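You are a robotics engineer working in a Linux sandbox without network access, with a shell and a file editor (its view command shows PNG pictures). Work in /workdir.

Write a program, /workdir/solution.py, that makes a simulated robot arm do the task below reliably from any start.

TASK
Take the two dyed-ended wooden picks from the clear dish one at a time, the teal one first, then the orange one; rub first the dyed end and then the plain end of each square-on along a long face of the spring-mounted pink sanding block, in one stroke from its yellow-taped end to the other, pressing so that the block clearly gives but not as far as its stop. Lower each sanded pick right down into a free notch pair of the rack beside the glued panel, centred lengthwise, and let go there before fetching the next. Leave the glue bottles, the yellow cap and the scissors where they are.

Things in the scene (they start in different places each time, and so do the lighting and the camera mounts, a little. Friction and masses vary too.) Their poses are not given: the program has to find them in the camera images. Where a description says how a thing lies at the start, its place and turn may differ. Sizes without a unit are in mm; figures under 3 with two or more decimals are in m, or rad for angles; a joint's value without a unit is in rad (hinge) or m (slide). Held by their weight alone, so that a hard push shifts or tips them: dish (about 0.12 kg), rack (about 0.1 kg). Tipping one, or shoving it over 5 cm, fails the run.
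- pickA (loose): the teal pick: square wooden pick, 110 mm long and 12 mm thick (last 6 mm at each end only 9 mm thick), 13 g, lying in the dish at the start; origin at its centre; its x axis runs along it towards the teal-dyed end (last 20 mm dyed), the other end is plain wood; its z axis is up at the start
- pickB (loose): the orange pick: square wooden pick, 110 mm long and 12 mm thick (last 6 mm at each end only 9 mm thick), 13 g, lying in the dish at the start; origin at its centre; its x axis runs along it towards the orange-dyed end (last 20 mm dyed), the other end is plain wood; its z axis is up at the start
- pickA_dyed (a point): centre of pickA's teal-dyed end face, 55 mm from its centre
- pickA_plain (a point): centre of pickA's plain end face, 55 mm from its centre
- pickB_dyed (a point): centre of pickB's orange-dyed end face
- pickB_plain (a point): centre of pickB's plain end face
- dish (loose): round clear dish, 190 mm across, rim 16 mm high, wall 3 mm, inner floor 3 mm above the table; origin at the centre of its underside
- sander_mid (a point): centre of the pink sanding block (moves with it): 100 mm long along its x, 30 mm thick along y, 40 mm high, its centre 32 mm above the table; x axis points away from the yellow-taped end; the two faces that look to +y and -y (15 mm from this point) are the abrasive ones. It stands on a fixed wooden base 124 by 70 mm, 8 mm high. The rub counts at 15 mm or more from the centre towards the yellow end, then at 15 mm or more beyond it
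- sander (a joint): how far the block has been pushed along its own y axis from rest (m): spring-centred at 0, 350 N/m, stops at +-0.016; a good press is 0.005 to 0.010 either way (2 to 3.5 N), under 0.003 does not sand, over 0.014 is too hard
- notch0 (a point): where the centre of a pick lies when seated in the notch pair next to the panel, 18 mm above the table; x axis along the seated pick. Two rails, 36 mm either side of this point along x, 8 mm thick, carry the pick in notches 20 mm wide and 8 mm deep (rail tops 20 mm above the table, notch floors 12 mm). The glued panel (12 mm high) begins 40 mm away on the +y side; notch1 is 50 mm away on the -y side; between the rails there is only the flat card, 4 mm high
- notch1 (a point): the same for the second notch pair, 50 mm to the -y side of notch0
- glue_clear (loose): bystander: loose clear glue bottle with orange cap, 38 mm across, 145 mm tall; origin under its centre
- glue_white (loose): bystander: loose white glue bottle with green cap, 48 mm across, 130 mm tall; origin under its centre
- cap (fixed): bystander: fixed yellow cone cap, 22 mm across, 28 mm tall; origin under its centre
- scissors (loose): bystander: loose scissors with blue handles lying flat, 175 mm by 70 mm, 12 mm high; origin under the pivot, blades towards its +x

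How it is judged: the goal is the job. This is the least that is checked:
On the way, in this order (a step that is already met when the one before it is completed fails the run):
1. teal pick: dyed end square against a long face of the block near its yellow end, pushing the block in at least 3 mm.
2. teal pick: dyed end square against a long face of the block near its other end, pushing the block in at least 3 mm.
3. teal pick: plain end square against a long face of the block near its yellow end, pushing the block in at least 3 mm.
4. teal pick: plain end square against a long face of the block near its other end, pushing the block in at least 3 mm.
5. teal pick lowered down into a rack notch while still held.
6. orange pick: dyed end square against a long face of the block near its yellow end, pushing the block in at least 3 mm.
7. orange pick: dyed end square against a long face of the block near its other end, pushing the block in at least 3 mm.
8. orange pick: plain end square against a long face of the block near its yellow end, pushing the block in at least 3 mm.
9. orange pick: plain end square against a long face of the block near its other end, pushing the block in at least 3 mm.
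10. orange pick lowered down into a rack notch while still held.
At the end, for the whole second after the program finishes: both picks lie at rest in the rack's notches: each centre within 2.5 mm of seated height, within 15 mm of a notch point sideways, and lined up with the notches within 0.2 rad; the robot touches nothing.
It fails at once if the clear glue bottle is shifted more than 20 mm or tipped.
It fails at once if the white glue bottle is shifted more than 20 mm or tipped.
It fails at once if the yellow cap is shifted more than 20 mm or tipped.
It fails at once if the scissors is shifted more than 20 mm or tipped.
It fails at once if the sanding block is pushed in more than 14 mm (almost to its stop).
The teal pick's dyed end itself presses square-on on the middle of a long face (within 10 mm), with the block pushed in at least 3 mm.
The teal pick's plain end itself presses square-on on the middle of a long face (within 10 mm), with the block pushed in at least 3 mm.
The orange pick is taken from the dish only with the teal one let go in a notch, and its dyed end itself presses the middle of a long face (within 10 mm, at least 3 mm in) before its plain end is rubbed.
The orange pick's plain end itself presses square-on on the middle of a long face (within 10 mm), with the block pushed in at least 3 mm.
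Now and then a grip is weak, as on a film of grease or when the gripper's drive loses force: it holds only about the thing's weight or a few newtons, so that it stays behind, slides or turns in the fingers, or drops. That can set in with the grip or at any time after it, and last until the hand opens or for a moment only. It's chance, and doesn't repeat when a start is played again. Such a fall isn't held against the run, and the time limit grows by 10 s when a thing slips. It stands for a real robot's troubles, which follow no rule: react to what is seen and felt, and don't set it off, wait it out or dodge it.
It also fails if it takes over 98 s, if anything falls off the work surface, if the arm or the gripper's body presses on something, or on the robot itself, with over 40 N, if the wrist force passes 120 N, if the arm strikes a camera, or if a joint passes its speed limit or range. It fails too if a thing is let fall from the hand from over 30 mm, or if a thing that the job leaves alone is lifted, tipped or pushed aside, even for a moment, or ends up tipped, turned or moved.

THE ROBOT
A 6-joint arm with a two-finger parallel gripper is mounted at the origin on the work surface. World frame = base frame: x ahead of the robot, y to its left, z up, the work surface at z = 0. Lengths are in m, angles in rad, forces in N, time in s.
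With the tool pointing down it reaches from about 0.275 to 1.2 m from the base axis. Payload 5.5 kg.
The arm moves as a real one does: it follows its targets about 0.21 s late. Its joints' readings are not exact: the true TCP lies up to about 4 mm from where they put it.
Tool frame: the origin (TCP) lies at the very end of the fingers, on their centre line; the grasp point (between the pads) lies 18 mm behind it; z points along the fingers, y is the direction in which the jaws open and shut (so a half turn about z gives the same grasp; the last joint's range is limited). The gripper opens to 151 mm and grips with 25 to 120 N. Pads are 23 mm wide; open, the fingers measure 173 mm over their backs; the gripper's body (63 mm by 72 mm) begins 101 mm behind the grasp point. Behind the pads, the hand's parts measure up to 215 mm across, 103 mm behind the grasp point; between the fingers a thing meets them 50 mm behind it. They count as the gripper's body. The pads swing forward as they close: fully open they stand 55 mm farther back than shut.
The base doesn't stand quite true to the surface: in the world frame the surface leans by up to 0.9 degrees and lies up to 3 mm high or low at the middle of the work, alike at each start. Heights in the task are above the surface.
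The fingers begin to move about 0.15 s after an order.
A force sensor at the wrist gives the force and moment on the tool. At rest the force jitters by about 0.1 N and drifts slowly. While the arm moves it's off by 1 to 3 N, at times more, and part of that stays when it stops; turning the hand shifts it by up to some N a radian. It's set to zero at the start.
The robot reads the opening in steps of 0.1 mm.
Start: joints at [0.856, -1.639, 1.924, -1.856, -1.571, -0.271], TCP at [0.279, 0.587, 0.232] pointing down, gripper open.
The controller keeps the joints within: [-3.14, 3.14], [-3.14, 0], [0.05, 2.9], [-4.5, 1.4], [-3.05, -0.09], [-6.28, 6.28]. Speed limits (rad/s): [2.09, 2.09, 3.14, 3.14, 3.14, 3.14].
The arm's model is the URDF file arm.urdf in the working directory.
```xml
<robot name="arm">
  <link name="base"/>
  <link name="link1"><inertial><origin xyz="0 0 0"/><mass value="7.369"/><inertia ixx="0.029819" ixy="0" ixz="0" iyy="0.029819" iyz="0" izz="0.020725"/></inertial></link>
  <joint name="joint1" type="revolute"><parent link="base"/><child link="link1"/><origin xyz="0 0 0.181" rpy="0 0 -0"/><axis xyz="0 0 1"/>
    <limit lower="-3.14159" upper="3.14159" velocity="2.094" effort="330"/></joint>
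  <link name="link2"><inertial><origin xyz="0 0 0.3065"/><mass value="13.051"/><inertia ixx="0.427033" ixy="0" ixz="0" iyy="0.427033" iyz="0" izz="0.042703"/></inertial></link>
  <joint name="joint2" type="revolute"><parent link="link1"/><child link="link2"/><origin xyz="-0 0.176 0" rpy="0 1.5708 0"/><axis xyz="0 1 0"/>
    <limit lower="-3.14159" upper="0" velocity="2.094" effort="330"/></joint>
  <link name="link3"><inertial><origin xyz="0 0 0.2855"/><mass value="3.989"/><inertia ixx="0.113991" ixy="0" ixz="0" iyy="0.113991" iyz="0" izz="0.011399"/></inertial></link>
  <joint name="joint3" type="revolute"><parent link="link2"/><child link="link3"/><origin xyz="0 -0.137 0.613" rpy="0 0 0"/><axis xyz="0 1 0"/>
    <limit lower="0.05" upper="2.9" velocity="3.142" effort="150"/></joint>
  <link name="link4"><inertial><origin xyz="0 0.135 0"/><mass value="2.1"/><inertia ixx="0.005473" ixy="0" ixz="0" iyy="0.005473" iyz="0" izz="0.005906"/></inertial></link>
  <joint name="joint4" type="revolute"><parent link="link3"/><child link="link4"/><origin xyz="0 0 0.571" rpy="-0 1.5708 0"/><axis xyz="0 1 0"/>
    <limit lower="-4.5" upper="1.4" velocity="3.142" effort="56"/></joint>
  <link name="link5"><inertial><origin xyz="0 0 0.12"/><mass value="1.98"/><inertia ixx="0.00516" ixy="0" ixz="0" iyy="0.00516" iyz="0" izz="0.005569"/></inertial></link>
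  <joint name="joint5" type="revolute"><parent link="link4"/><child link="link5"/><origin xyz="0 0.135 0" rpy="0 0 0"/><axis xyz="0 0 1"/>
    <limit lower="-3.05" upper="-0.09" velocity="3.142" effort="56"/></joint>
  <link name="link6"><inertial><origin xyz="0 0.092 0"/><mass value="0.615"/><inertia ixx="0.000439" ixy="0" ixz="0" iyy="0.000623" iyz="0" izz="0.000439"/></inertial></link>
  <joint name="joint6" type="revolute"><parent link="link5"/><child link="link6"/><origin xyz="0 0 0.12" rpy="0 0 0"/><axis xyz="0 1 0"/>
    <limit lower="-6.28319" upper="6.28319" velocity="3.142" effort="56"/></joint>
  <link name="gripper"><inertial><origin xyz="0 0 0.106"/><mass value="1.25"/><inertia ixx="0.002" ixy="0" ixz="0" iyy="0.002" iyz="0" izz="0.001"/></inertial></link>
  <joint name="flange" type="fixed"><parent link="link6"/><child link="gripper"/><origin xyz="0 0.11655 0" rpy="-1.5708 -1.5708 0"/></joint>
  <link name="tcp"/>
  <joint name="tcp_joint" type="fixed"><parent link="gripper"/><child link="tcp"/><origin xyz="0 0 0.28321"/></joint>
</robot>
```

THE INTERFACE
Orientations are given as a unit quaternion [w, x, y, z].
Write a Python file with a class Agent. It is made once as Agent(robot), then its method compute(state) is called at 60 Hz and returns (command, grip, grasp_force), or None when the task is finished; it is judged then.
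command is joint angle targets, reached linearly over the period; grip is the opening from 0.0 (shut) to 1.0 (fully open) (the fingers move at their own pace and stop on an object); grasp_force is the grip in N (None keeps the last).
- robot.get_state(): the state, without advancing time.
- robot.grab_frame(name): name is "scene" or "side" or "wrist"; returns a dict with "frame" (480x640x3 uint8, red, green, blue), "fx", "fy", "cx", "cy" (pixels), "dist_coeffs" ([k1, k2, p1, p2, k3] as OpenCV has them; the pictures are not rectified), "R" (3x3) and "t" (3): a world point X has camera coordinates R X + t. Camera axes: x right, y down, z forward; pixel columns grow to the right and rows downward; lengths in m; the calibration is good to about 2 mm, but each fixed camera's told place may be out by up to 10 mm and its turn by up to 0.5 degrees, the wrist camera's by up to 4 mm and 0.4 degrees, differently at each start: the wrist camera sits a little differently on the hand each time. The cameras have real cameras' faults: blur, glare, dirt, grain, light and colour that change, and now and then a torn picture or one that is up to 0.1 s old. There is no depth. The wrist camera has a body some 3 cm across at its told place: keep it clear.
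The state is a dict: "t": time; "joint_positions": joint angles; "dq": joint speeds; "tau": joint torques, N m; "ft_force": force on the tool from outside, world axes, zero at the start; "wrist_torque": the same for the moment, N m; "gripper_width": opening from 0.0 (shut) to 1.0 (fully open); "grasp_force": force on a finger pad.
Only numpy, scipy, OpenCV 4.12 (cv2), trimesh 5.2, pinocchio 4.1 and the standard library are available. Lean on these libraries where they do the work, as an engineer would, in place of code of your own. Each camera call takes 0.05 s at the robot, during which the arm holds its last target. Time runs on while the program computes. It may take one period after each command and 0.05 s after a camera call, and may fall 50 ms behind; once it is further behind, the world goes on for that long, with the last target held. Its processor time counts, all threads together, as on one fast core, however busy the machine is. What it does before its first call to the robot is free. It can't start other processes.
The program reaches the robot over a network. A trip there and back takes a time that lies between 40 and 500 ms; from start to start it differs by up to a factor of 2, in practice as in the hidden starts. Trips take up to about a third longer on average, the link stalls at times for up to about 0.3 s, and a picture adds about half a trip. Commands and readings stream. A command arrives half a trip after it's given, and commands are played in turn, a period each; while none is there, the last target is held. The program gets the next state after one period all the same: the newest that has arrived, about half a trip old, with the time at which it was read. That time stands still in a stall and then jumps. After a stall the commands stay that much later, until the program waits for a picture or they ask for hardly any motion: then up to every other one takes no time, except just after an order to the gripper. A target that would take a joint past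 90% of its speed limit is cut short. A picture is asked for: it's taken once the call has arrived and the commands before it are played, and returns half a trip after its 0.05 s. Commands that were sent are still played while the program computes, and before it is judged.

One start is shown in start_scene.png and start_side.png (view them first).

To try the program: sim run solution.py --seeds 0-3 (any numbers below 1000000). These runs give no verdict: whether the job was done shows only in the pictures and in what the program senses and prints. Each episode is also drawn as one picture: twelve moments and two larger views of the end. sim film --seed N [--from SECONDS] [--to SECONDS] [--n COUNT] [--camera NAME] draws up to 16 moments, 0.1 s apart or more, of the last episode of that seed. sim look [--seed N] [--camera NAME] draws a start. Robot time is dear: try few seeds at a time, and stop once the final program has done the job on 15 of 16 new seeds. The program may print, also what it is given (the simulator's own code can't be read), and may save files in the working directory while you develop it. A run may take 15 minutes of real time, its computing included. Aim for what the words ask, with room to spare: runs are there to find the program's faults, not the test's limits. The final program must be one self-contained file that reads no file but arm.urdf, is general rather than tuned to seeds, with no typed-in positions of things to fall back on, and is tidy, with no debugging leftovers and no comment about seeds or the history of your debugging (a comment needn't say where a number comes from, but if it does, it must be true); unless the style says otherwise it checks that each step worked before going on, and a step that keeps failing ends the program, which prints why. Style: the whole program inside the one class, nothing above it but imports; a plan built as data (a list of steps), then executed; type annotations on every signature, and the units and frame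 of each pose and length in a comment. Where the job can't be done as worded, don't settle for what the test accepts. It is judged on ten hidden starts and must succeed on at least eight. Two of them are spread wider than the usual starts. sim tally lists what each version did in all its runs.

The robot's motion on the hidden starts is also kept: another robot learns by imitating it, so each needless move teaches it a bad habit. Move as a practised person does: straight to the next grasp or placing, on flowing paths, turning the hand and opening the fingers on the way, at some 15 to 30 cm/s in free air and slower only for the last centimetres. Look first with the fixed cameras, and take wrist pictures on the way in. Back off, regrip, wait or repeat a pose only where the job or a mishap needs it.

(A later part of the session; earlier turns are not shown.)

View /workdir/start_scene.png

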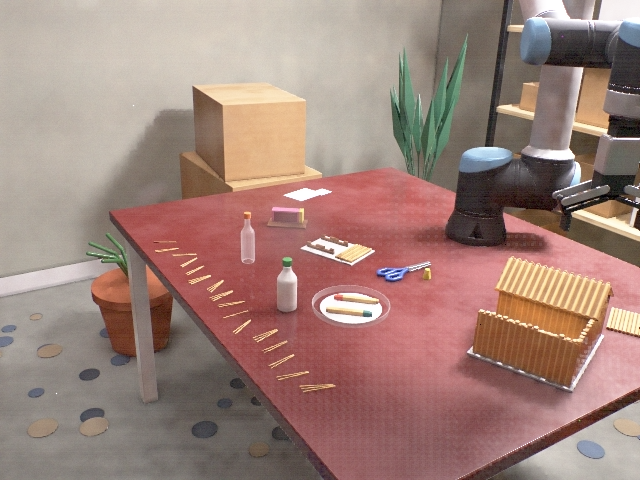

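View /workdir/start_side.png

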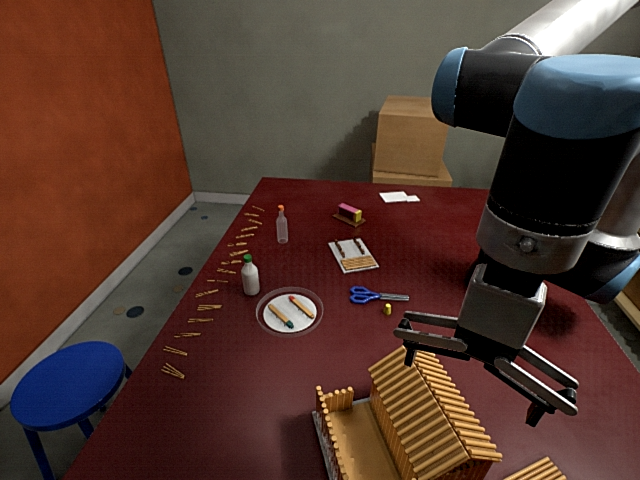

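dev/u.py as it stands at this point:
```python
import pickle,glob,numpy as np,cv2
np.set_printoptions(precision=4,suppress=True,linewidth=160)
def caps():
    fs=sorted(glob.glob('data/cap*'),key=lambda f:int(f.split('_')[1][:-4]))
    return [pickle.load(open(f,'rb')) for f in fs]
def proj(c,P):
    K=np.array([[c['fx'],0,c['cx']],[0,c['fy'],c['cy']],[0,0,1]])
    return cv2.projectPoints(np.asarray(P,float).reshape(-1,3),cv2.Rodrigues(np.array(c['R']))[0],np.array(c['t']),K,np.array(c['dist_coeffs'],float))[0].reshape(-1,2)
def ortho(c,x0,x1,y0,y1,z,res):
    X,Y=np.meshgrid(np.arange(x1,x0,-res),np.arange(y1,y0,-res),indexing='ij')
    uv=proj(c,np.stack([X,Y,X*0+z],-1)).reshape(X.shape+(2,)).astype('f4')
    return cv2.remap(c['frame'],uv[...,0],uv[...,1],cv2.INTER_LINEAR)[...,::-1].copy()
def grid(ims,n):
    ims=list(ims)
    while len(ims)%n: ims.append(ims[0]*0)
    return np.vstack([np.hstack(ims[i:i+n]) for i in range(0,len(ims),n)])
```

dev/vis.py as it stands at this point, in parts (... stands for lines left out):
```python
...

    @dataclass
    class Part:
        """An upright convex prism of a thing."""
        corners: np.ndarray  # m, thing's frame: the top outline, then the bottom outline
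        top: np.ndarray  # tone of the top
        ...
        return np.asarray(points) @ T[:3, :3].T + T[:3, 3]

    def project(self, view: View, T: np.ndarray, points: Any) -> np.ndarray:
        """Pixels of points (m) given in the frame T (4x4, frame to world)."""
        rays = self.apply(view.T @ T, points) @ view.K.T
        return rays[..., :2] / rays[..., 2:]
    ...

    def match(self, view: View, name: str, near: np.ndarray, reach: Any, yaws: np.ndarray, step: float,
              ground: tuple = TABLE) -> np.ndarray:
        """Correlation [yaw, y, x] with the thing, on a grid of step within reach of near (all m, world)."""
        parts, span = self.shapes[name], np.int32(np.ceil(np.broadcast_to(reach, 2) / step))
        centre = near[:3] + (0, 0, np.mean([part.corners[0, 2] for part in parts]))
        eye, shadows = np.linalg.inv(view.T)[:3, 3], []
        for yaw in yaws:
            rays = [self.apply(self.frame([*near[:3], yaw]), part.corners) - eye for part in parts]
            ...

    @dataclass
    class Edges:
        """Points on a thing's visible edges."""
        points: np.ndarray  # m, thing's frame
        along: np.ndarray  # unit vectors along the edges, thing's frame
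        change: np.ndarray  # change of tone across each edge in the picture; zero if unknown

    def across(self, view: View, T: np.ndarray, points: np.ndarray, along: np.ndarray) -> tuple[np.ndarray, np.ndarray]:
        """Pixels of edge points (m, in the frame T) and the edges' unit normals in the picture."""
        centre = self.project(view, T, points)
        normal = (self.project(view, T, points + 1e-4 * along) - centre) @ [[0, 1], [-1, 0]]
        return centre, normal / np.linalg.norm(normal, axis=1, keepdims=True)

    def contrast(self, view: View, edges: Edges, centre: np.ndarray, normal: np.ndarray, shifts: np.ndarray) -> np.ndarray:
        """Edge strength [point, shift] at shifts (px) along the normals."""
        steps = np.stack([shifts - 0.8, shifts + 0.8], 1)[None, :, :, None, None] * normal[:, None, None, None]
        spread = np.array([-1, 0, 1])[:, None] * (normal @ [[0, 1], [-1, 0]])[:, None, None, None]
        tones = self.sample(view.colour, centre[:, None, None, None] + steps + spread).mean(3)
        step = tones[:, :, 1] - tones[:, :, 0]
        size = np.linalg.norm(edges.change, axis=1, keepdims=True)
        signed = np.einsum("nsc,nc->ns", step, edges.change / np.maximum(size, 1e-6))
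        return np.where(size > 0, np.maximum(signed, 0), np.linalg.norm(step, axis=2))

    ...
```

```bash
cd /workdir; cat > solution.py <<'E'
from __future__ import annotations

from dataclasses import dataclass, replace
from itertools import product
from typing import Any, Callable, Iterator, Sequence

import cv2
import numpy as np
import pinocchio as pin


class Agent:
    """Sands both ends of the teal pick, then of the orange one, and lays each in the rack.

    A pose is (x, y, z, yaw, pitch, roll) in m and rad, in the world frame unless said otherwise;
    angles left out are zero. The hand's pose is that of the hand frame: origin at the TCP, x as the
    tool's x (towards the wrist camera), z up the fingers. A pick is held with its dyed end towards
    the camera, which can then see whether it has moved in the fingers.
    """

    class Mishap(Exception):
        """A step did not work."""

    @dataclass
    class Step:
        """One entry of the plan."""
        action: str  # name of the method that carries it out
        arguments: tuple = ()

    @dataclass
    class View:
        """A rectified picture and its camera."""
        colour: np.ndarray  # rows x columns x 3, see Agent.tone
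        clear: np.ndarray  # rows x columns, 0 where the picture is not to be used
        K: np.ndarray  # 3x3 intrinsics, px
        T: np.ndarray  # 4x4, world to camera, m

    @dataclass
    class Part:
        """An upright convex prism of a thing."""
        corners: np.ndarray  # m, thing's frame: the top outline, then the bottom outline
        top: np.ndarray  # tone of the top
        side: np.ndarray  # tone of the sides

    @dataclass
    class Edges:
        """Points on a thing's visible edges."""
        points: np.ndarray  # m, thing's frame
        along: np.ndarray  # unit vectors along the edges, thing's frame
        change: np.ndarray  # change of tone across each edge in the picture, zero if unknown

    PERIOD = 1 / 60  # s
    ATTEMPTS = 5  # per step
    FAST, NEAR, RUB, SLOW = 0.28, 0.12, 0.06, 0.03  # m/s: in free air, near things, rubbing, making contact
    ACCELERATION = 0.8  # m/s^2
    TURN_RADIUS = 0.13  # m of path that one rad of turning counts as
    FULL_OPENING, OPENING = 0.151, 0.032  # m between the pads: fully open, and around a pick
    GRIP = 40.0  # N
    CRUISE = 0.08  # m, TCP over the table between things
    HALF_PICK, HALF_THICKNESS = 0.055, 0.006  # m
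    GRASP_DEPTH = 0.003  # m, TCP below the centre of a held pick
    FACE, RUB_HEIGHT = 0.015, 0.034  # m, sander frame: |y| of the long faces, z of the stroke
    STROKE = (-0.033, 0.036)  # m, sander frame: x of the pick's end at the start and end of a stroke
    PRESS, STAND_OFF = 0.0075, 0.010  # m, pick's end past a face at rest, and clear of it
    SPRING = 350.0  # N/m
    NOTCHES = {"teal": (0.0, 0.0, 0.018), "orange": (0.0, -0.05, 0.018)}  # m, rack frame: seated centres
    WORK_CENTRE, WORK_REACH = (0.6, 0.0, 0.0), (0.33, 0.48)  # m, world: the table area that is searched
    MARGIN = 0.025  # m, wanted between the hand and things that it passes

    TABLE, PAPER, WOOD = (150, 75, 80), (230, 230, 228), (232, 190, 118)  # red, green, blue
    DYES = {"teal": (55, 120, 115), "orange": (228, 85, 70)}
    # Things with a hue of their own: its height over the table and its blur (m), and
    # weights on the two colour ratios of a tone that both give a positive sum for it.
    HUES = {"sander": (0.052, 0.014, ((1, 0), (0.5, -1))), "glue_white": (0.12, 0.006, ((-1, 0), (-0.5, 1))),
            "glue_clear": (0.135, 0.006, ((1, 0), (-0.5, 1))), "cap": (0.016, 0.006, ((-1.7, 1), (-0.5, 1)))}
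    # Segments of the outline that one fully open finger shows the wrist camera: mm, tool frame.
    FINGER_OUTLINE = (((13.3, -84.0, -87.6), (12.9, -84.4, -63.2)), ((13.6, -82.4, -59.3), (13.4, -76.9, -59.5)),
                      ((9.9, -74.8, -59.5), (-6.9, -74.3, -60.1)), ((10.9, -40.2, -106.6), (14.2, -10.7, -120.8)),
                      ((15.0, -7.8, -125.8), (12.0, -8.2, -127.1)))
    # The nearly shut hand and a held pick as upright cylinders: x, y, radius, bottom in m, hand frame.
    HAND = ((0, 0.015, 0.016, 0), (0, -0.015, 0.016, 0), (0, 0.025, 0.025, 0.05), (0, -0.025, 0.025, 0.05),
            (0, 0, 0.05, 0.105), (0.088, 0.024, 0.025, 0.2))
    HELD_PICK = tuple((x, 0, 0.009, -0.003) for x in (-0.048, -0.03, 0.03, 0.048))
    FLIP = np.diag([1.0, -1.0, -1.0, 1.0])  # between hand frame and tool frame

    def __init__(self, robot: Any) -> None:
        cv2.setNumThreads(1)
        self.robot = robot
        self.model = pin.buildModelFromUrdf("arm.urdf")
        self.data = self.model.createData()
        self.tcp = self.model.getFrameId("tcp")
        self.shapes = self.build_shapes()
        self.state: dict = {}
        self.joints = np.zeros(6)  # rad, the last command
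        self.target = np.zeros(5)  # hand pose of the last command
        self.opening = self.FULL_OPENING  # m, as ordered
        self.mount = np.eye(4)  # m, hand frame to wrist camera, as told
        self.mount_error = np.eye(4)  # m, told wrist camera to true wrist camera
        self.poses: dict[str, np.ndarray] = {}  # pose of each thing, origin on the table under it (picks: centre)
        self.measured: set[str] = set()  # things whose pose comes from the wrist camera
        self.house = np.zeros((0, 4))  # cylinders as in Agent.obstacles
        self.held: str | None = None  # the pick in the fingers
        self.grasp = np.zeros(3)  # m, hand frame: centre of the held pick
        self.slipped = False  # whether the held pick has moved in the fingers
        self.mislaid: set[str] = set()  # picks that have been dropped or put down on the way
        self.faces = (1, -1)  # sides of the block (sign of its y) for the dyed and the plain end
        self.program = self.execute(self.build_plan())

    def compute(self, state: dict) -> tuple[np.ndarray, float, float] | None:
        self.state = state
        try:
            next(self.program)
        except StopIteration:
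            return None
        return self.joints, self.opening / self.FULL_OPENING, self.GRIP

    # ---------------------------------------------------------------- plan

    def build_plan(self) -> list[Step]:
        plan = [self.Step("survey")]
        for pick in self.DYES:
            plan += [self.Step("fetch", (pick,)), self.Step("sand", (pick, "dyed")),
                     self.Step("sand", (pick, "plain")), self.Step("shelve", (pick,))]
        return plan

    def execute(self, plan: list[Step]) -> Iterator[None]:
        """Carry out the steps in turn, trying again after a mishap."""
        self.joints = np.array(self.state["joint_positions"])
        hand = self.hand()
        self.target = np.array([*hand[:3, 3], np.arctan2(hand[1, 0], hand[0, 0]), 0.0])
        for step in plan:
            label = " ".join((step.action, *step.arguments))
            for _ in range(self.ATTEMPTS):
                try:
                    yield from getattr(self, step.action)(*step.arguments)
                    break
                except self.Mishap as mishap:
                    print(f"{self.state['t']:.1f} s, {label}: {mishap}")
                    yield
            else:
                print(f"Giving up: '{label}' failed {self.ATTEMPTS} times.")
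                return
        print(f"{self.state['t']:.1f} s: both picks are sanded and lie in the rack.")

    # ---------------------------------------------------------------- steps

    def survey(self) -> Iterator[None]:
        """Find everything roughly with the fixed cameras, and calibrate the wrist camera on the fingers."""
        views = [self.rectify(self.robot.grab_frame(name)) for name in ("scene", "side")]
        self.calibrate(self.rectify(self.robot.grab_frame("wrist")))
        self.poses, taken, sightings = {}, [], {}
        for name, turns, step, radius in (  # step of the search, and least distance to other things, in m
                ("rack", 24, 0.008, 0.07), ("dish", 1, 0.006, 0.08), ("sander", 24, 0.004, 0.055),
                ("glue_white", 1, 0.004, 0.02), ("glue_clear", 1, 0.004, 0.02), ("cap", 1, 0.004, 0.015),
                ("scissors", 18, 0.008, 0.02)):
            scores, sightings[name] = self.spot(views, name, turns, step, [(xy, r + radius) for xy, r in taken])
            if max(scores) < 0.2:
                raise self.Mishap(f"the fixed cameras do not show the {name}")
            self.poses[name] = np.append(np.average(sightings[name], 0, np.maximum(scores, 0.01) ** 2), (0, 0))
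            taken.append((self.poses[name][:2], radius))
        for pick in self.DYES:
            self.poses[pick] = self.spot_in_dish(views, sightings["dish"], pick, 0.003)[1]
        self.house = self.find_house(views)
        yield

    def fetch(self, pick: str) -> Iterator[None]:
        """Take the pick by its middle from wherever it lies; if it has slipped in the fingers, grip it anew."""
        if self.held and not self.slipped:
            return
        if self.held:
            yield from self.put_down()
        self.opening = self.OPENING
        for _ in range(3):
            guess = self.poses[pick]
            yield from self.travel(self.hand_pose(self.frame(guess[:4]) @ self.frame((-0.025, 0, 0.075, 0))))
            view = yield from self.look()
            self.locate_pick(view, pick)
            moved = np.linalg.inv(self.frame(guess)) @ self.frame(self.poses[pick])
            if np.linalg.norm(moved[:2, 3]) < 0.035 and moved[0, 0] > np.cos(0.6):
                break
        lying = self.frame(self.poses[pick])
        grasp = np.array([0.0, 0.0, self.GRASP_DEPTH])
        above, low, down = (self.hand_pose(lying @ self.frame((0, 0, rise - grasp[2], 0))) for rise in (0.035, 0.008, 0))
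        yield from self.move([(above, self.FAST), (low, self.NEAR), (down, self.SLOW)], 0.02)
        yield from self.settle(0.003)
        self.opening = 0.0
        yield from self.wait_for_fingers(0.0135)
        self.held, self.slipped = pick, False
        self.grasp = np.array([0.0, 0.0, self.apply(np.linalg.inv(self.hand()), lying[:3, 3])[2]])
        self.check_hold()

    def sand(self, pick: str, end: str) -> Iterator[None]:
        """Rub one end of the pick along a long face of the block, starting at the yellow end."""
        yield from self.fetch(pick)
        if end == "dyed":
            self.faces = self.choose_faces()
        face = self.faces[end == "plain"]
        start, finish = self.STROKE
        yield from self.travel(self.rub_pose(end, face, start, -self.STAND_OFF, self.CRUISE - 0.005))
        view = yield from self.look()
        self.check_grasp(view)
        if end == "dyed":
            self.locate(view, "sander")
        ready, pressed, through, clear = (self.rub_pose(end, face, x, depth, self.RUB_HEIGHT) for x, depth in (
            (start, -self.STAND_OFF), (start, self.PRESS), (finish, self.PRESS), (finish, -self.STAND_OFF)))
        yield from self.move([(ready, self.NEAR), (pressed, self.SLOW), (through, self.RUB), (clear, self.RUB)], 0.005)

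    def shelve(self, pick: str) -> Iterator[None]:
        """Lower the pick into its notch pair until it bears on the rails, let go, and see that it lies there."""
        yield from self.fetch(pick)
        turn = min((0.0, np.pi), key=self.turn_to_rack)
        yield from self.travel(self.seat_pose(pick, turn, 0.05))
        view = yield from self.look()
        self.check_grasp(view)
        self.locate(view, "rack")
        yield from self.move([(self.seat_pose(pick, turn, 0.022), self.NEAR), (self.seat_pose(pick, turn, 0.008), self.NEAR),
                              (self.seat_pose(pick, turn, 0.0005), self.SLOW)], 0.01)
        yield from self.touch_down(0.004)
        yield from self.release()
        yield from self.travel(self.seat_pose(pick, turn, 0.06))
        view = yield from self.look()

    def turn_to_rack(self, turn: float) -> float:
        return abs(self.hand_pose(self.frame((0, 0, 0, self.poses["rack"][3] + turn)))[3] - self.target[3])

    def put_down(self) -> Iterator[None]:
        raise self.Mishap("todo")
        yield

    def release(self) -> Iterator[None]:
        pick, self.held = self.held, None
        self.poses[pick] = np.array([*self.apply(self.hand(), self.grasp), self.target[3], 0.0, 0.0])
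        self.mislaid.add(pick)
        self.opening = self.OPENING
        yield from self.wait_for_fingers(0.02)

    # ---------------------------------------------------------------- checks

    def check_hold(self) -> None:
        """Raise if the fingers have shut on nothing."""
        if self.held and self.state["gripper_width"] * self.FULL_OPENING < 0.007:
            self.held = None
            raise self.Mishap("the pick is not in the fingers")

    def check_grasp(self, view: View) -> None:
        """Measure the held pick in a wrist picture; raise if it has moved in the fingers."""
        hand = np.linalg.inv(view.T) @ self.mount_error @ self.mount
        prior = np.array([*self.grasp, 0.0, 0.0, 0.0])
        in_hand = replace(view, T=view.T @ hand)
        edges = self.outline(in_hand, self.held, self.frame(prior), None)
        pose, share = self.fit(in_hand, edges, prior, (0.005, 0.0005, 0.0005, 0.002, 0.1, 0.002), prior, (5, 3, 1.5))
        print("grasp", (pose * 1000).round(1), share)
        self.grasp[0] = pose[0]

    # ---------------------------------------------------------------- where the hand goes

    def hand_pose(self, T: np.ndarray) -> np.ndarray:
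        """Hand pose of the hand frame T (4x4, m, world), its yaw the shortest turn that the last joint allows."""
        turn = self.wrap(np.arctan2(T[1, 0], T[0, 0]) - self.target[3])
        if abs(self.joints[5] - turn) > 5.0:
            turn -= 2 * np.pi * np.sign(turn)
        return np.array([*T[:3, 3], self.target[3] + turn, -np.arcsin(T[2, 0])])

    def rub_pose(self, end: str, face: int, x: float, depth: float, z: float) -> np.ndarray:
        """Hand pose with that end of the pick at x, z and depth past the face at rest (m, sander frame)."""
        yaw = (-face if end == "dyed" else face) * np.pi / 2
        pick = self.frame((x, face * (self.FACE + self.HALF_PICK - depth), z, yaw))
        return self.hand_pose(self.frame(self.poses["sander"]) @ pick @ self.frame((*-self.grasp, 0)))

    def seat_pose(self, pick: str, turn: float, rise: float) -> np.ndarray:
        """Hand pose with the pick rise m over its seat, turned by turn rad from the rack's x axis."""
        seat = self.frame(self.poses["rack"]) @ self.frame((*self.NOTCHES[pick], turn))
        return self.hand_pose(seat @ self.frame((*((0, 0, rise) - self.grasp), 0)))

    def choose_faces(self) -> tuple[int, int]:
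        """The faces for the two ends that leave the hand room and take the least travel and turning."""
        costs, obstacles = {}, self.obstacles()
        for faces in product((1, -1), repeat=2):
            strokes = [np.array([self.rub_pose(end, face, x, depth, self.RUB_HEIGHT)
                                 for x in np.linspace(*self.STROKE, 6) for depth in (-self.STAND_OFF, self.PRESS)])
                       for end, face in zip(("dyed", "plain"), faces)]
            travel = self.lengths(np.array([self.target, strokes[0][0]])).sum() + 0.3 * (faces[0] == faces[1])
            costs[faces] = travel + sum(self.crowding(stroke, obstacles) for stroke in strokes)
        return min(costs, key=costs.get)

    def obstacles(self) -> np.ndarray:
        """What stands higher than the rack, but for the sander, as cylinders: x, y, radius, top in m, world."""
        rows = [(*self.poses[name][:2], radius, self.ground(self.poses[name]) + height) for name, radius, height in (
            ("glue_white", 0.024, 0.13), ("glue_clear", 0.019, 0.145), ("cap", 0.011, 0.028))]
        for pick in set(self.DYES) - {self.held}:
            points = self.apply(self.frame(self.poses[pick]), [(x, 0, 0.006) for x in np.linspace(-0.05, 0.05, 6)])
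            rows += [(x, y, 0.006, z) for x, y, z in points]
        return np.vstack([rows, self.house])

    def crowding(self, poses: np.ndarray, obstacles: np.ndarray) -> float:
        """Penalty, in m of extra path, for coming within MARGIN of an obstacle at any of the hand poses."""
        body = np.array(self.HAND + (self.HELD_PICK if self.held else ()))
        centres = (poses[:, :1] + 1j * poses[:, 1:2]) + np.exp(1j * poses[:, 3:4]) * (body[:, 0] + 1j * body[:, 1])
        beside = np.abs(centres[..., None] - obstacles[:, 0] - 1j * obstacles[:, 1]) - body[:, 2:3] - obstacles[:, 2]
        over = (poses[:, 2:3] + body[:, 3])[..., None] - obstacles[:, 3]
        room = np.maximum(beside, 2 * over + 0.01).min((1, 2))
        lack = np.maximum(self.MARGIN - room, 0) / self.MARGIN
        return float(lack.max() ** 2 + (lack ** 2).mean())

    def ground(self, place: Sequence[float]) -> float:
        """Height of the table (m, world) under place (m, world), from the things measured so far."""
        known = np.array([self.poses[name][:3] for name in self.measured]).reshape(-1, 3)
        if not len(known):
            return 0.0
        weights = 1 / (np.linalg.norm(known[:, :2] - place[:2], axis=1) + 0.02) ** 3
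        return float(np.average(known[:, 2], weights=weights))

    # ---------------------------------------------------------------- motion

    def hand(self, joints: Sequence[float] | None = None) -> np.ndarray:
        """The hand frame (4x4, m, world) at those joint angles, or else at the ones last read."""
        joints = np.array(self.state["joint_positions"] if joints is None else joints)
        pin.framesForwardKinematics(self.model, self.data, joints)
        return self.data.oMf[self.tcp].homogeneous @ self.FLIP

    def command(self, pose: np.ndarray) -> None:
        """Aim the joints at a hand pose close to the last one."""
        goal = self.frame(pose) @ self.FLIP
        for _ in range(2):
            error = pin.log6(np.linalg.inv(self.hand(self.joints) @ self.FLIP) @ goal).vector
            jacobian = pin.computeFrameJacobian(self.model, self.data, self.joints, self.tcp)
            self.joints = self.joints + np.linalg.solve(jacobian, error)
        self.target = np.array(pose)

    def lengths(self, path: np.ndarray) -> np.ndarray:
        """Lengths (m) between successive hand poses, turning included."""
        return np.linalg.norm(np.diff(path, axis=0) * (1, 1, 1, self.TURN_RADIUS, 0.3), axis=1)

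    def rounded(self, corners: np.ndarray, blends: Sequence[float], count: int) -> tuple[np.ndarray, np.ndarray]:
        """Hand poses along the corners, each cut over its blend (m), count to a piece; the leg each lies on."""
        legs, u = np.maximum(self.lengths(corners), 1e-9), np.linspace(0, 1, count + 1)[1:, None]
        path, leg = [corners[:1]], [0]
        for i in range(1, len(corners) - 1):
            before, after = (corners[i] + (corners[j] - corners[i]) * min(blends[i - 1] / legs[min(i, j)], 0.49)
                             for j in (i - 1, i + 1))
            path += [path[-1][-1] * (1 - u) + before * u,
                     before * (1 - u) ** 2 + corners[i] * 2 * u * (1 - u) + after * u ** 2]
            leg += [i - 1] * (count + count // 2) + [i] * (count - count // 2)
        path.append(path[-1][-1] * (1 - u) + corners[-1] * u)
        return np.vstack(path), np.array(leg + [len(legs) - 1] * count)

    def move(self, legs: list[tuple[np.ndarray, float]], blend: float | Sequence[float]) -> Iterator[None]:
        """Run through (hand pose, m/s on the way there) without stopping, cutting corners over blend m."""
        corners = np.array([self.target] + [pose for pose, _ in legs])
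        path, leg = self.rounded(corners, np.broadcast_to(blend, len(legs) - 1), 60)
        steps = np.maximum(self.lengths(path), 1e-9)
        heading = np.diff(path[:, :3], axis=0) / steps[:, None]
        bend = np.linalg.norm(np.diff(heading, axis=0), axis=1) * 2 / (steps[1:] + steps[:-1])
        limit = np.array([speed for _, speed in legs])[leg] ** 2
        limit = np.minimum(limit, np.pad(1.5 * self.ACCELERATION / (bend + 1e-9), 1))
        gain = 2 * self.ACCELERATION * np.append(0, np.cumsum(steps))
        speed = np.sqrt(np.minimum(np.minimum.accumulate(limit - gain) + gain,
                                   np.minimum.accumulate((limit + gain)[::-1])[::-1] - gain).clip(0))
        times = np.append(0, np.cumsum(2 * steps / (speed[1:] + speed[:-1] + 1e-9)))
        for t in np.arange(0, times[-1], self.PERIOD) + self.PERIOD:
            self.command(np.array([np.interp(t, times, column) for column in path.T]))
            yield
            self.check_hold()

    def travel(self, goal: np.ndarray) -> Iterator[None]:
        """Rise clear and go to a hand pose over the things, by the shortest way that leaves room."""
        start = self.target
        if self.lengths(np.array([start, goal]))[0] < 0.001:
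            return
        lifted = np.array([*start[:2], max(start[2], self.ground(start) + self.CRUISE), *start[3:]])
        if np.linalg.norm(goal[:2] - start[:2]) < 0.03 and abs(goal[3] - start[3]) < 0.1:
            routes = [[goal]]
        else:
            lead = [lifted] if lifted[2] - start[2] > 0.015 else []
            aside = np.array([start[1] - goal[1], goal[0] - start[0], 0, 0, 0])
            aside /= np.linalg.norm(aside) + 1e-9
            routes = [lead + [goal]]
            for share, shift, rise in product((0.35, 0.65), (0, 0.05, -0.05, 0.1, -0.1), (0, 0.05, 0.11)):
                routes.append(lead + [lifted + share * (goal - lifted) + shift * aside + (0, 0, rise, 0, 0), goal])
            routes.append([np.array([*pose[:2], max(0.2, start[2] + 0.01), *pose[3:]]) for pose in (start, goal)] + [goal])
        blends = [[0.03 if np.allclose(pose[:2], start[:2]) else 0.1 for pose in route[:-1]] for route in routes]
        obstacles, costs = self.obstacles(), []
        for route, blend in zip(routes, blends):
            path = self.rounded(np.array([start] + route), blend, 24 // len(route))[0]
            costs.append(self.lengths(path).sum() + self.crowding(path, obstacles) + 0.01 * len(route))
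        best = int(np.argmin(costs))
        yield from self.move([(pose, self.FAST) for pose in routes[best]], blends[best])

    def settle(self, tolerance: float) -> Iterator[None]:
        """Wait, a second at most, until the hand is within tolerance (m) of its target."""
        for _ in range(60):
            ends = [self.apply(T, [(0.1, 0, 0), (-0.1, 0, 0)]) for T in (self.hand(), self.frame(self.target))]
            if np.linalg.norm(ends[0] - ends[1], axis=1).max() < tolerance:
                return
            yield
            self.check_hold()

    def touch_down(self, reach: float) -> Iterator[None]:
        """Creep down, reach m at most, until the table side pushes back."""
        yield from self.settle(0.001)
        rest = self.state["ft_force"][2]
        for _ in range(int(reach / 0.005 / self.PERIOD)):
            if self.state["ft_force"][2] > 4:
                break
            self.command(self.target - (0, 0, 0.005 * self.PERIOD, 0, 0))
            yield
            self.check_hold()

    def wait_for_fingers(self, width: float) -> Iterator[None]:
        """Wait, a second and a half at most, until the pads have passed width (m) on their way."""
        for _ in range(90):
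            if (self.state["gripper_width"] * self.FULL_OPENING - width) * (self.opening - width) > 0:
                return
            yield

    # ---------------------------------------------------------------- finding things

    def look(self) -> Iterator[None]:
        """Take a wrist picture once the hand is still; returns its View, the hand masked out."""
        yield from self.settle(0.002)
        view = self.rectify(self.robot.grab_frame("wrist"))
        view.T = self.mount_error @ view.T
        gap = self.state["gripper_width"] * self.FULL_OPENING / 2
        for side in (1, -1):
            for x, y, z in (((-0.013, 0.015), (gap - 0.002, gap + 0.013), (-0.001, 0.05)),  # m, hand frame: finger
                            ((-0.02, 0.022), (gap + 0.004, gap + 0.03), (0.055, 0.13)),  # its links
                            ((-0.03, 0.024), (0, 0.04), (0.125, 0.19))):  # the body
                corners = np.array(list(product(x, y, z))) * (1, side, 1)
                pixels = self.project(replace(view, T=self.mount_error @ self.mount), np.eye(4), corners)
                cv2.fillConvexPoly(view.clear, cv2.convexHull(np.int32(pixels)), 0)
        return view

    def calibrate(self, view: View) -> None:
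        """Find how the wrist camera really sits from the outline of the fully open fingers."""
        self.mount = view.T @ self.hand()
        points, along = [], []
        for side in (1, -1):
            for a, b in np.array(self.FINGER_OUTLINE) * (1, side, 1) / 1000:
                count = int(np.linalg.norm(b - a) / 0.0015) + 1
                points += list(np.linspace(a, b, count))
                along += [side * (b - a) / np.linalg.norm(b - a)] * count
        told = self.mount @ self.FLIP
        edges = self.Edges(self.apply(told, points), np.array(along) @ told[:3, :3].T,
                           np.tile((-1.0, -0.6, -0.4), (len(points), 1)))
        view = replace(view, T=np.eye(4))
        start = self.scan(view, edges, np.zeros(6), np.mgrid[-5:6, -5:6, -5:6].reshape(3, -1).T / 1000)
        error, share = self.fit(view, edges, np.zeros(6), [0.002] * 6, start, (4, 2, 2))
        if share < 0.45:
            raise self.Mishap("the wrist camera does not show the fingers")
        self.mount_error = self.frame(error)

    def spot(self, views: list[View], name: str, turns: int, step: float,
             taken: list[tuple[np.ndarray, float]]) -> tuple[list[float], list[np.ndarray]]:
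        """Score and pose of a thing in each fixed view; taken: circles (m, world) where it cannot be."""
        near, yaws = np.array(self.WORK_CENTRE), np.arange(turns) * 2 * np.pi / turns
        slack = np.ones((2 * round(0.012 / step) + 1,) * 2)
        maps = [self.hue_map(view, name, step) if name in self.HUES
                else self.match(view, name, near, self.WORK_REACH, yaws, step, self.TABLE) for view in views]
        maps = [np.array([cv2.dilate(layer, slack) + 0.1 * layer for layer in m]).clip(0) for m in maps]
        scores = np.sqrt((maps[0] + 0.05) * (maps[1] + 0.05))
        rows, columns = scores.shape[1:]
        grid = near[:2] + step * np.dstack(np.meshgrid(np.arange(columns) - columns // 2, np.arange(rows) - rows // 2))
        for centre, radius in taken:
            scores[:, np.linalg.norm(grid - centre, axis=2) < radius] = 0
        merits, found = [], []
        for _ in range(2):
            hint, guess = self.peak(scores, near, yaws, step)
            scores[:, np.linalg.norm(grid - guess[:2], axis=2) < 0.06] = 0
            if turns > 1 and name in self.HUES:
                both = sum(self.match(view, name, guess, 0.025, yaws, 0.006, self.TABLE) for view in views)
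                guess = self.peak(both, guess, yaws, 0.006)[1]
            fine = guess[3] + (np.linspace(-0.2, 0.2, 7) if turns > 1 else np.zeros(1))
            hits = [self.peak(self.match(view, name, guess, 0.024, fine, 0.003, self.TABLE), guess, fine, 0.003)
                    for view in views]
            found.append(([score for score, _ in hits], [pose for _, pose in hits]))
            merits.append(hint + sum(found[-1][0]))
        return found[int(np.argmax(merits))]

    def spot_in_dish(self, views: list[View], dishes: list[np.ndarray], pick: str, step: float) -> tuple[float, np.ndarray]:
        """Score and pose of a pick on the dish's paper, given the dish's pose as each view has it."""
        yaws, rise, scores = np.arange(36) * np.pi / 18, np.array([0, 0, 0.009]), 0.0
        for view, dish in zip(views, dishes):
            paper = np.zeros_like(view.clear)
            rim = self.project(view, self.frame(dish), 0.94 * self.shapes["dish"][0].corners)
            cv2.fillConvexPoly(paper, cv2.convexHull(np.int32(rim.round())), 1)
            layers = self.match(replace(view, clear=view.clear & paper), pick, dish[:3] + rise, 0.054, yaws, step, self.PAPER)
            scores += np.array([cv2.dilate(layer, np.ones((3, 3))) + 0.1 * layer for layer in layers]) / len(views)
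        score, pose = self.peak(scores, self.poses["dish"][:3] + rise, yaws, step)
        return score, np.append(pose, (0, 0))

    def find_house(self, views: list[View]) -> np.ndarray:
        """Cylinders (as in Agent.obstacles) that fill the tall space both fixed cameras see as wood."""
        grid = np.mgrid[0.1:0.9:0.02, -0.8:0.8:0.02, 0.06:0.21:0.02].transpose(1, 2, 3, 0)
        filled = np.ones(grid.shape[:3], bool)
        for view in views:
            tone = cv2.blur(view.colour, (5, 5))
            green_over_blue = tone[..., 2] - tone[..., 1] / 2
            table = self.sample(green_over_blue, self.project(view, np.eye(4), grid[15:, 20:60, 0] * (1, 1, 0)))
            wood = cv2.morphologyEx(np.uint8(green_over_blue > np.median(table) + 0.14), cv2.MORPH_OPEN, np.ones((15, 15)))
            filled &= self.sample(wood, self.project(view, np.eye(4), grid), cv2.INTER_NEAREST) > 0
        tops = np.where(filled, grid[..., 2], 0).max(2)
        cells = grid[:, :, 0, :2][tops > 0]
        return np.c_[cells, np.full(len(cells), 0.01), tops[tops > 0] + 0.01]

    def locate(self, view: View, name: str) -> None:
        """Refine the pose of the dish, sander or rack in a wrist picture."""
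        guess = self.poses[name]
        yaws = guess[3] + (np.zeros(1) if name == "dish" else np.linspace(-0.3, 0.3, 11))
        guess = np.array([*guess[:2], self.ground(guess)])
        pose = self.peak(self.match(view, name, guess, 0.04, yaws, 0.002, self.TABLE), guess, yaws, 0.002)[1]
        pose, share = self.refine(view, name, np.append(pose, (0, 0)), (0.01, 0.01, 0.005, 0.1, 0.003, 0.003), self.TABLE)
        print(name, (pose * 1000).round(1), share)
        if share < 0.5:
            raise self.Mishap(f"the wrist camera does not show the {name}")
        self.poses[name] = pose
        self.measured.add(name)

    def locate_pick(self, view: View, pick: str) -> None:
        """Find a lying pick in a wrist picture."""
        self.locate(view, "dish")
        score, pose = self.spot_in_dish([view], [self.poses["dish"]], pick, 0.002)
        pose, share = self.refine(view, pick, pose, (0.01, 0.01, 0.0003, 0.1, 0.001, 0.001), self.PAPER)
        print(pick, (pose * 1000).round(1), score, share)
        self.poses[pick] = pose

    def refine(self, view: View, name: str, guess: np.ndarray, spread: Sequence[float],
               ground: tuple | None) -> tuple[np.ndarray, float]:
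        """Pose that lays the thing's edges on the picture, and the share of them that fit."""
        pose, share = guess, 0.0
        for ranges in ((5, 3), (2, 1.5)):
            pose, share = self.fit(view, self.outline(view, name, self.frame(pose), ground), guess, spread, pose, ranges)
        return pose, share

    # ---------------------------------------------------------------- template matching

    def overhead(self, view: View, image: np.ndarray, centre: np.ndarray, span: np.ndarray, step: float) -> np.ndarray:
        """The image laid on the level plane through centre (m, world), span cells of step m each way."""
        H = view.K @ np.c_[view.T[:3, :2] * step, self.apply(view.T, centre - np.append(span, 0) * step)]
        return cv2.warpPerspective(image, H, (2 * span + 1).tolist(), flags=cv2.INTER_LINEAR | cv2.WARP_INVERSE_MAP)

    def hue_map(self, view: View, name: str, step: float) -> np.ndarray:
        """How far the thing's own hue stands out over the work area, laid out as by Agent.match."""
        height, blur, tests = self.HUES[name]
        span = np.int32(np.ceil(np.array(self.WORK_REACH) / step))
        image = self.overhead(view, view.colour, np.add(self.WORK_CENTRE, (0, 0, height)), span, step)
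        hue = (cv2.GaussianBlur(image, (0, 0), 1.0)[..., 1:] @ np.float32(tests).T).min(2)
        hue = cv2.GaussianBlur((hue - cv2.blur(hue, (25, 25)).clip(0)).clip(0), (0, 0), blur / step)
        return hue[None] / (hue.max() + 0.02)

    def match(self, view: View, name: str, near: np.ndarray, reach: Any, yaws: np.ndarray, step: float,
              ground: tuple) -> np.ndarray:
        """Correlation [yaw, y, x] with the thing, on a grid of step within reach of near (all m, world).

        What varies slowly over the picture, as glare and shade do, is taken out first.
        """
        parts, span = self.shapes[name], np.int32(np.ceil(np.broadcast_to(reach, 2) / step))
        centre = near[:3] + (0, 0, np.mean([part.corners[0, 2] for part in parts]))
        eye, shadows = np.linalg.inv(view.T)[:3, 3], []
        for yaw in yaws:
            T = self.frame((*near[:3], yaw))
            rays = [self.apply(T, part.corners) - eye for part in parts]
            shadows.append([(eye - centre + ray * (centre[2] - eye[2]) / ray[:, 2:])[:, :2] / step for ray in rays])
        width, rim = 0.015 / step, round(0.008 / step)
        half = int(max(np.abs(s).max() for shadow in shadows for s in shadow)) + rim + 3
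        image = self.overhead(view, view.colour, centre, span + half, step)
        clear = np.float32(self.overhead(view, view.clear, centre, span + half, step))[..., None]
        slow = cv2.GaussianBlur(np.dstack([image * clear, clear]), (0, 0), width)
        image = cv2.GaussianBlur((image - slow[..., :3] / (slow[..., 3:] + 1e-3)) * clear, (0, 0), 0.7)
        energy, palette, scores = (image ** 2).sum(2) + 3e-4, self.palette(parts, ground) - self.tone(ground), []
        for shadow in shadows:
            points = np.vstack(shadow)
            low, high = np.int32(np.floor(points.min(0))) - rim - 1, np.int32(np.ceil(points.max(0))) + rim + 1
            size = high - low + 1
            labels = self.paint(parts, [3 * (s - low) + 1 for s in shadow], 3 * size[::-1])
            mask = cv2.dilate(np.float32(labels[1::3, 1::3] > 0), np.ones((2 * rim + 1,) * 2))
            template = cv2.resize(palette.take(labels, 0), size.tolist(), interpolation=cv2.INTER_AREA)
            template -= cv2.GaussianBlur(template, (0, 0), width, borderType=cv2.BORDER_CONSTANT)
            template = cv2.GaussianBlur(template, (0, 0), 0.7) * mask[..., None]
            (u0, v0), (u1, v1) = half + low, half + high + 2 * span + 1
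            overlap = cv2.matchTemplate(image[v0:v1, u0:u1], template / np.linalg.norm(template), cv2.TM_CCORR)
            scores.append(overlap / np.sqrt(cv2.matchTemplate(energy[v0:v1, u0:u1], mask, cv2.TM_CCORR)))
        return np.array(scores)

    @staticmethod
    def peak(scores: np.ndarray, near: np.ndarray, yaws: np.ndarray, step: float) -> tuple[float, np.ndarray]:
        """The best score of Agent.match and its pose."""
        k, v, u = np.unravel_index(scores.argmax(), scores.shape)
        shift = (np.array([u, v]) - np.array(scores.shape[:0:-1]) // 2) * step
        return float(scores[k, v, u]), np.array([*(near[:2] + shift), near[2], yaws[k]])

    # ---------------------------------------------------------------- edge fitting

    def outline(self, view: View, name: str, T: np.ndarray, ground: tuple | None) -> Edges:
        """The edges that the thing shows at T (4x4, m) on a ground of that colour (None: unknown)."""
        parts = self.shapes[name]
        pixels = [self.project(view, T, part.corners) for part in parts]
        origin = np.floor(np.vstack(pixels).min(0)) - 3
        size = np.int32(np.minimum(np.vstack(pixels).max(0) - origin + 4, 700) * 3)
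        labels = self.paint(parts, [3 * (p - origin) for p in pixels], size[::-1])
        points, along, owner = [], [], []
        for i, part in enumerate(parts):
            silhouette = cv2.convexHull(np.float32(pixels[i]), returnPoints=False).ravel()
            rings = (silhouette, np.arange(len(part.corners) // 2))
            for a, b in {tuple(sorted(pair)) for ring in rings for pair in zip(ring, np.roll(ring, 1))}:
                count, line = int(np.linalg.norm(pixels[i][a] - pixels[i][b]) / 3.5), part.corners[b] - part.corners[a]
                points += list(part.corners[a] + np.outer((np.arange(count) + 1) / (count + 1), line))
                along += [line / np.linalg.norm(line)] * count
                owner += [i] * count
        points, along = np.array(points), np.array(along)
        centre, normal = self.across(view, T, points, along)
        before, after = (self.sample(labels, 3 * (centre + shift * normal - origin), cv2.INTER_NEAREST).astype(int)
                         for shift in (-0.8, 0.8))
        palette = self.palette(parts, ground or self.TABLE)
        change = palette[after] - palette[before]
        keep = (((before - 1) // 2 == owner) | ((after - 1) // 2 == owner)) & (np.linalg.norm(change, axis=1) > 0.1)
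        keep &= self.sample(view.clear, centre, cv2.INTER_NEAREST) > 0
        if keep.sum() < 10:
            raise self.Mishap(f"too little of the {name} is in view")
        if ground is None:
            change[(before == 0) | (after == 0)] = 0
        return self.Edges(points[keep], along[keep], change[keep])

    def across(self, view: View, T: np.ndarray, points: np.ndarray, along: np.ndarray) -> tuple[np.ndarray, np.ndarray]:
        """Pixels of edge points (m, in the frame T) and the edges' unit normals in the picture."""
        centre = self.project(view, T, points)
        normal = (self.project(view, T, points + 1e-4 * along) - centre) @ [[0, 1], [-1, 0]]
        return centre, normal / np.linalg.norm(normal, axis=1, keepdims=True)

    def contrast(self, view: View, edges: Edges, centre: np.ndarray, normal: np.ndarray, shifts: np.ndarray) -> np.ndarray:
        """Edge strength [point, shift] at shifts (px) along the normals."""
        steps = np.stack([shifts - 0.8, shifts + 0.8], 1)[None, :, :, None, None] * normal[:, None, None, None]
        sideways = np.array([[-1], [0], [1]]) * (normal @ [[0, 1], [-1, 0]])[:, None, None, None]
        tones = self.sample(view.colour, centre[:, None, None, None] + steps + sideways).mean(3)
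        change, size = tones[:, :, 1] - tones[:, :, 0], np.linalg.norm(edges.change, axis=1, keepdims=True)
        signed = np.einsum("nsc,nc->ns", change, edges.change / np.maximum(size, 1e-6))
        return np.where(size > 0, signed.clip(0), np.linalg.norm(change, axis=2))

    def scan(self, view: View, edges: Edges, pose: np.ndarray, offsets: np.ndarray) -> np.ndarray:
        """The pose moved by whichever of the offsets (m, same frame) lays the edges on the most contrast."""
        centre, normal = self.across(view, self.frame(pose), edges.points, edges.along)
        slope = [((self.project(view, self.frame(pose + d), edges.points) - centre) * normal).sum(1) * 1000
                 for d in np.eye(3, 6) / 1000]
        shifts = np.int32((offsets @ slope).round())
        reach = np.abs(shifts).max()
        strength = self.contrast(view, edges, centre, normal, np.arange(-reach, reach + 1.0))
        strength = cv2.GaussianBlur(np.minimum(strength, 0.3), (9, 1), 1.5)
        return pose + np.pad(offsets[strength[np.arange(len(centre)), shifts + reach].sum(1).argmax()], (0, 3))

    def fit(self, view: View, edges: Edges, prior: np.ndarray, spread: Sequence[float], pose: np.ndarray,
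            ranges: Sequence[float]) -> tuple[np.ndarray, float]:
        """Robustly move the pose onto the edges found within each range (px); also the share that fit.

        The pose is expected within about spread (m, rad) of prior.
        """
        spread = np.array(spread)
        for reach in ranges:
            shifts = np.arange(-reach - 1, reach + 1.1, 0.5)
            centre, normal = self.across(view, self.frame(pose), edges.points, edges.along)
            strength = self.contrast(view, edges, centre, normal, shifts)
            best = (strength * np.exp(-0.5 * (shifts / (1.5 * reach)) ** 2))[:, 2:-2].argmax(1) + 2
            crest = strength * (np.abs(shifts - shifts[best, None]) <= 1)
            crest = (crest - 0.6 * crest.max(1, keepdims=True)).clip(0) + 1e-9
            miss = -(crest * shifts).sum(1) / crest.sum(1)
            weight = ((strength[np.arange(len(best)), best] - 0.02) / 0.08).clip(0, 1)
            J = np.stack([((self.project(view, self.frame(pose + d), edges.points) - centre) * normal).sum(1) * 100
                          for d in np.diag(spread / 100)], 1)
            change = np.zeros(6)
            for scale in np.geomspace(reach, max(0.6, reach / 4), 5):
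                weighted = J.T * (weight / (1 + ((miss + J @ change) / scale) ** 2) ** 2)
                change = -np.linalg.solve(weighted @ J + np.eye(6), weighted @ miss + (pose - prior) / spread)
            pose, miss = pose + change * spread, miss + J @ change
        return pose, float(np.mean((np.abs(miss) < 1.2) & (weight > 0.25)))

    # ---------------------------------------------------------------- pictures and shapes

    def rectify(self, shot: dict) -> View:
        K = np.array([[shot["fx"], 0, shot["cx"]], [0, shot["fy"], shot["cy"]], [0, 0, 1]])
        image, T = shot["frame"], np.eye(4)
        if np.any(shot["dist_coeffs"]):
            image = cv2.undistort(image, K, np.array(shot["dist_coeffs"]))
        T[:3, :3], T[:3, 3] = shot["R"], shot["t"]
        return self.View(self.tone(image), np.pad(np.ones(np.subtract(image.shape[:2], 12), np.uint8), 6), K, T)

    @staticmethod
    def tone(rgb: Any) -> np.ndarray:
        """Log brightness and two log colour ratios (red to green, yellow to blue), which shade hardly changes."""
        return np.log(np.float32(rgb) + 30) @ np.float32([[0.2, 0.2, 0.2], [1, -1, 0], [0.5, 0.5, -1]]).T

    def build_shapes(self) -> dict[str, list[Part]]:
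        """What each thing looks like. All sizes here are in mm, in the thing's frame."""
        def prism(outline: Any, z: tuple, top: tuple, side: tuple | None) -> Agent.Part:
            corners = [(x, y, height) for height in z[::-1] for x, y in outline]
            return self.Part(np.array(corners) / 1000, self.tone(top), self.tone(side or top))

        def box(x: tuple, y: tuple, z: tuple, top: tuple, side: tuple | None = None) -> Agent.Part:
            return prism([(x[0], y[0]), (x[1], y[0]), (x[1], y[1]), (x[0], y[1])], z, top, side)

        def disc(radius: float, z: tuple, top: tuple) -> Agent.Part:
            angles = np.linspace(0, 2 * np.pi, 36, endpoint=False)
            return prism(radius * np.c_[np.cos(angles), np.sin(angles)], z, top, None)

        rail, white, clear = (165, 108, 80), (215, 215, 208), (175, 125, 130)
        shapes = {
            "dish": [disc(75, (3, 3.01), self.PAPER)],
            "sander": [box((-62, 62), (-35, 35), (0, 8), (200, 140, 88), (140, 90, 60)),
                       box((-38.5, 50.2), (-15.3, 15.3), (12, 52), (250, 160, 220), (130, 60, 85)),
                       box((-51, -38.5), (-16, 16), (12, 52), (250, 235, 95), (200, 180, 60))],
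            "rack": [box((-63, 63), (-79, 103), (0, 4), self.PAPER), box((-56, 56), (40, 97), (7, 9), (218, 172, 102))],
            "glue_white": [disc(24, (0, 85), white), disc(12, (85, 110), white), disc(13, (110, 130), (60, 160, 85))],
            "glue_clear": [disc(19, (0, 95), clear), disc(9, (95, 125), clear), disc(11, (125, 145), (245, 135, 70))],
            "cap": [disc(10, (0, 28), (225, 200, 70))],
            "scissors": [box((-10, 90), (-8, 8), (0, 4), (170, 170, 175)), box((-80, -20), (-30, 30), (0, 12), (85, 90, 180))],
        }
        for x in ((-39.7, -32.3), (32.3, 39.7)):
            shapes["rack"].append(box(x, (-73, 23), (4, 12), rail))
            shapes["rack"] += [box(x, y, (12, 20), rail) for y in ((-73, -60), (-40, -10), (10, 23))]
        for pick, dye in self.DYES.items():
            thin, thick = (-4.5, 4.5), (-6, 6)
            shapes[pick] = [box((-55, -49), thin, thin, self.WOOD), box((49, 55), thin, thin, dye),
                            box((-49, 35), thick, thick, self.WOOD), box((35, 49), thick, thick, dye)]
        return shapes

    def palette(self, parts: list[Part], ground: tuple) -> np.ndarray:
        """The tone of each label of Agent.paint."""
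        return np.array([self.tone(ground)] + [tone for part in parts for tone in (part.side, part.top)])

    @staticmethod
    def paint(parts: list[Part], pixels: list[np.ndarray], size: np.ndarray) -> np.ndarray:
        """Label picture of parts with corners at those pixels: 0 ground, 2i + 1 sides, 2i + 2 top of part i."""
        labels = np.zeros(size, np.uint8)
        for _, is_top, i in sorted((part.corners[0, 2], top, i) for i, part in enumerate(parts) for top in (0, 1)):
            points = np.int32((pixels[i] * 16).round())
            points = points[:len(points) // 2] if is_top else cv2.convexHull(points)
            cv2.fillConvexPoly(labels, points, 2 * i + 1 + is_top, shift=4)
        return labels

    def project(self, view: View, T: np.ndarray, points: Any) -> np.ndarray:
        """Pixels of points (m) given in the frame T (4x4, frame to world)."""
        rays = self.apply(view.T @ T, points) @ view.K.T
        return rays[..., :2] / rays[..., 2:]

    @staticmethod
    def sample(image: np.ndarray, pixels: np.ndarray, mode: int = cv2.INTER_LINEAR) -> np.ndarray:
        grid = np.float32(pixels).reshape(len(pixels), -1, 2)
        return cv2.remap(image, grid, None, mode).reshape(pixels.shape[:-1] + image.shape[2:])

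    @staticmethod
    def frame(pose: Sequence[float]) -> np.ndarray:
        """The 4x4 matrix (m) of a pose."""
        yaw, pitch, roll = (*map(float, pose[3:]), 0.0, 0.0)[:3]
        T = np.eye(4)
        T[:3, :3], T[:3, 3] = pin.rpy.rpyToMatrix(roll, pitch, yaw), pose[:3]
        return T

    @staticmethod
    def apply(T: np.ndarray, points: Any) -> np.ndarray:
        """Points (m) moved by the 4x4 matrix T."""
        return np.asarray(points) @ T[:3, :3].T + T[:3, 3]

    @staticmethod
    def wrap(angle: float) -> float:
        return (angle + np.pi) % (2 * np.pi) - np.pi
E
cat > dev/t4.py <<'E'
from u import *
import sys,time; sys.path.insert(0,'.')
from solution import Agent
class R:
    def __init__(s,o): s.o=o
    def grab_frame(s,n): return s.o[n]
out=[]
for i,o in enumerate(caps()):
    A=Agent(R(o)); t=time.process_time(); A.compute(o['st']); t=time.process_time()-t
    im=ortho(o['side'],.15,1.0,-.55,.75,0,.004)
    px=lambda p:(int((.75-p[1])/.004),int((1.0-p[0])/.004))
    for h in A.house: cv2.circle(im,px(h),1,(255,int(h[3]*1200),0),-1)
    for n,p in A.poses.items():
        c={'teal':(255,255,0),'orange':(0,0,255)}.get(n,(0,255,0))
        q=A.shapes[n][-1 if n in A.DYES else 0].corners
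        cv2.polylines(im,[np.int32([px(x) for x in A.apply(A.frame(p),q[:len(q)//2])])],True,c,1)
        if n in A.DYES or n=='sander': cv2.line(im,px(p),px(A.apply(A.frame(p),[-.055,0,0])),c)
    cv2.putText(im,f'{i} {t:.2f} {len(A.house)} {A.house[:,3].max() if len(A.house) else 0:.2f}',(2,12),0,.4,(255,255,255))
    out.append(im)
cv2.imwrite('m.png',grid(out,6))
E
OMP_NUM_THREADS=1 python dev/t4.py
```

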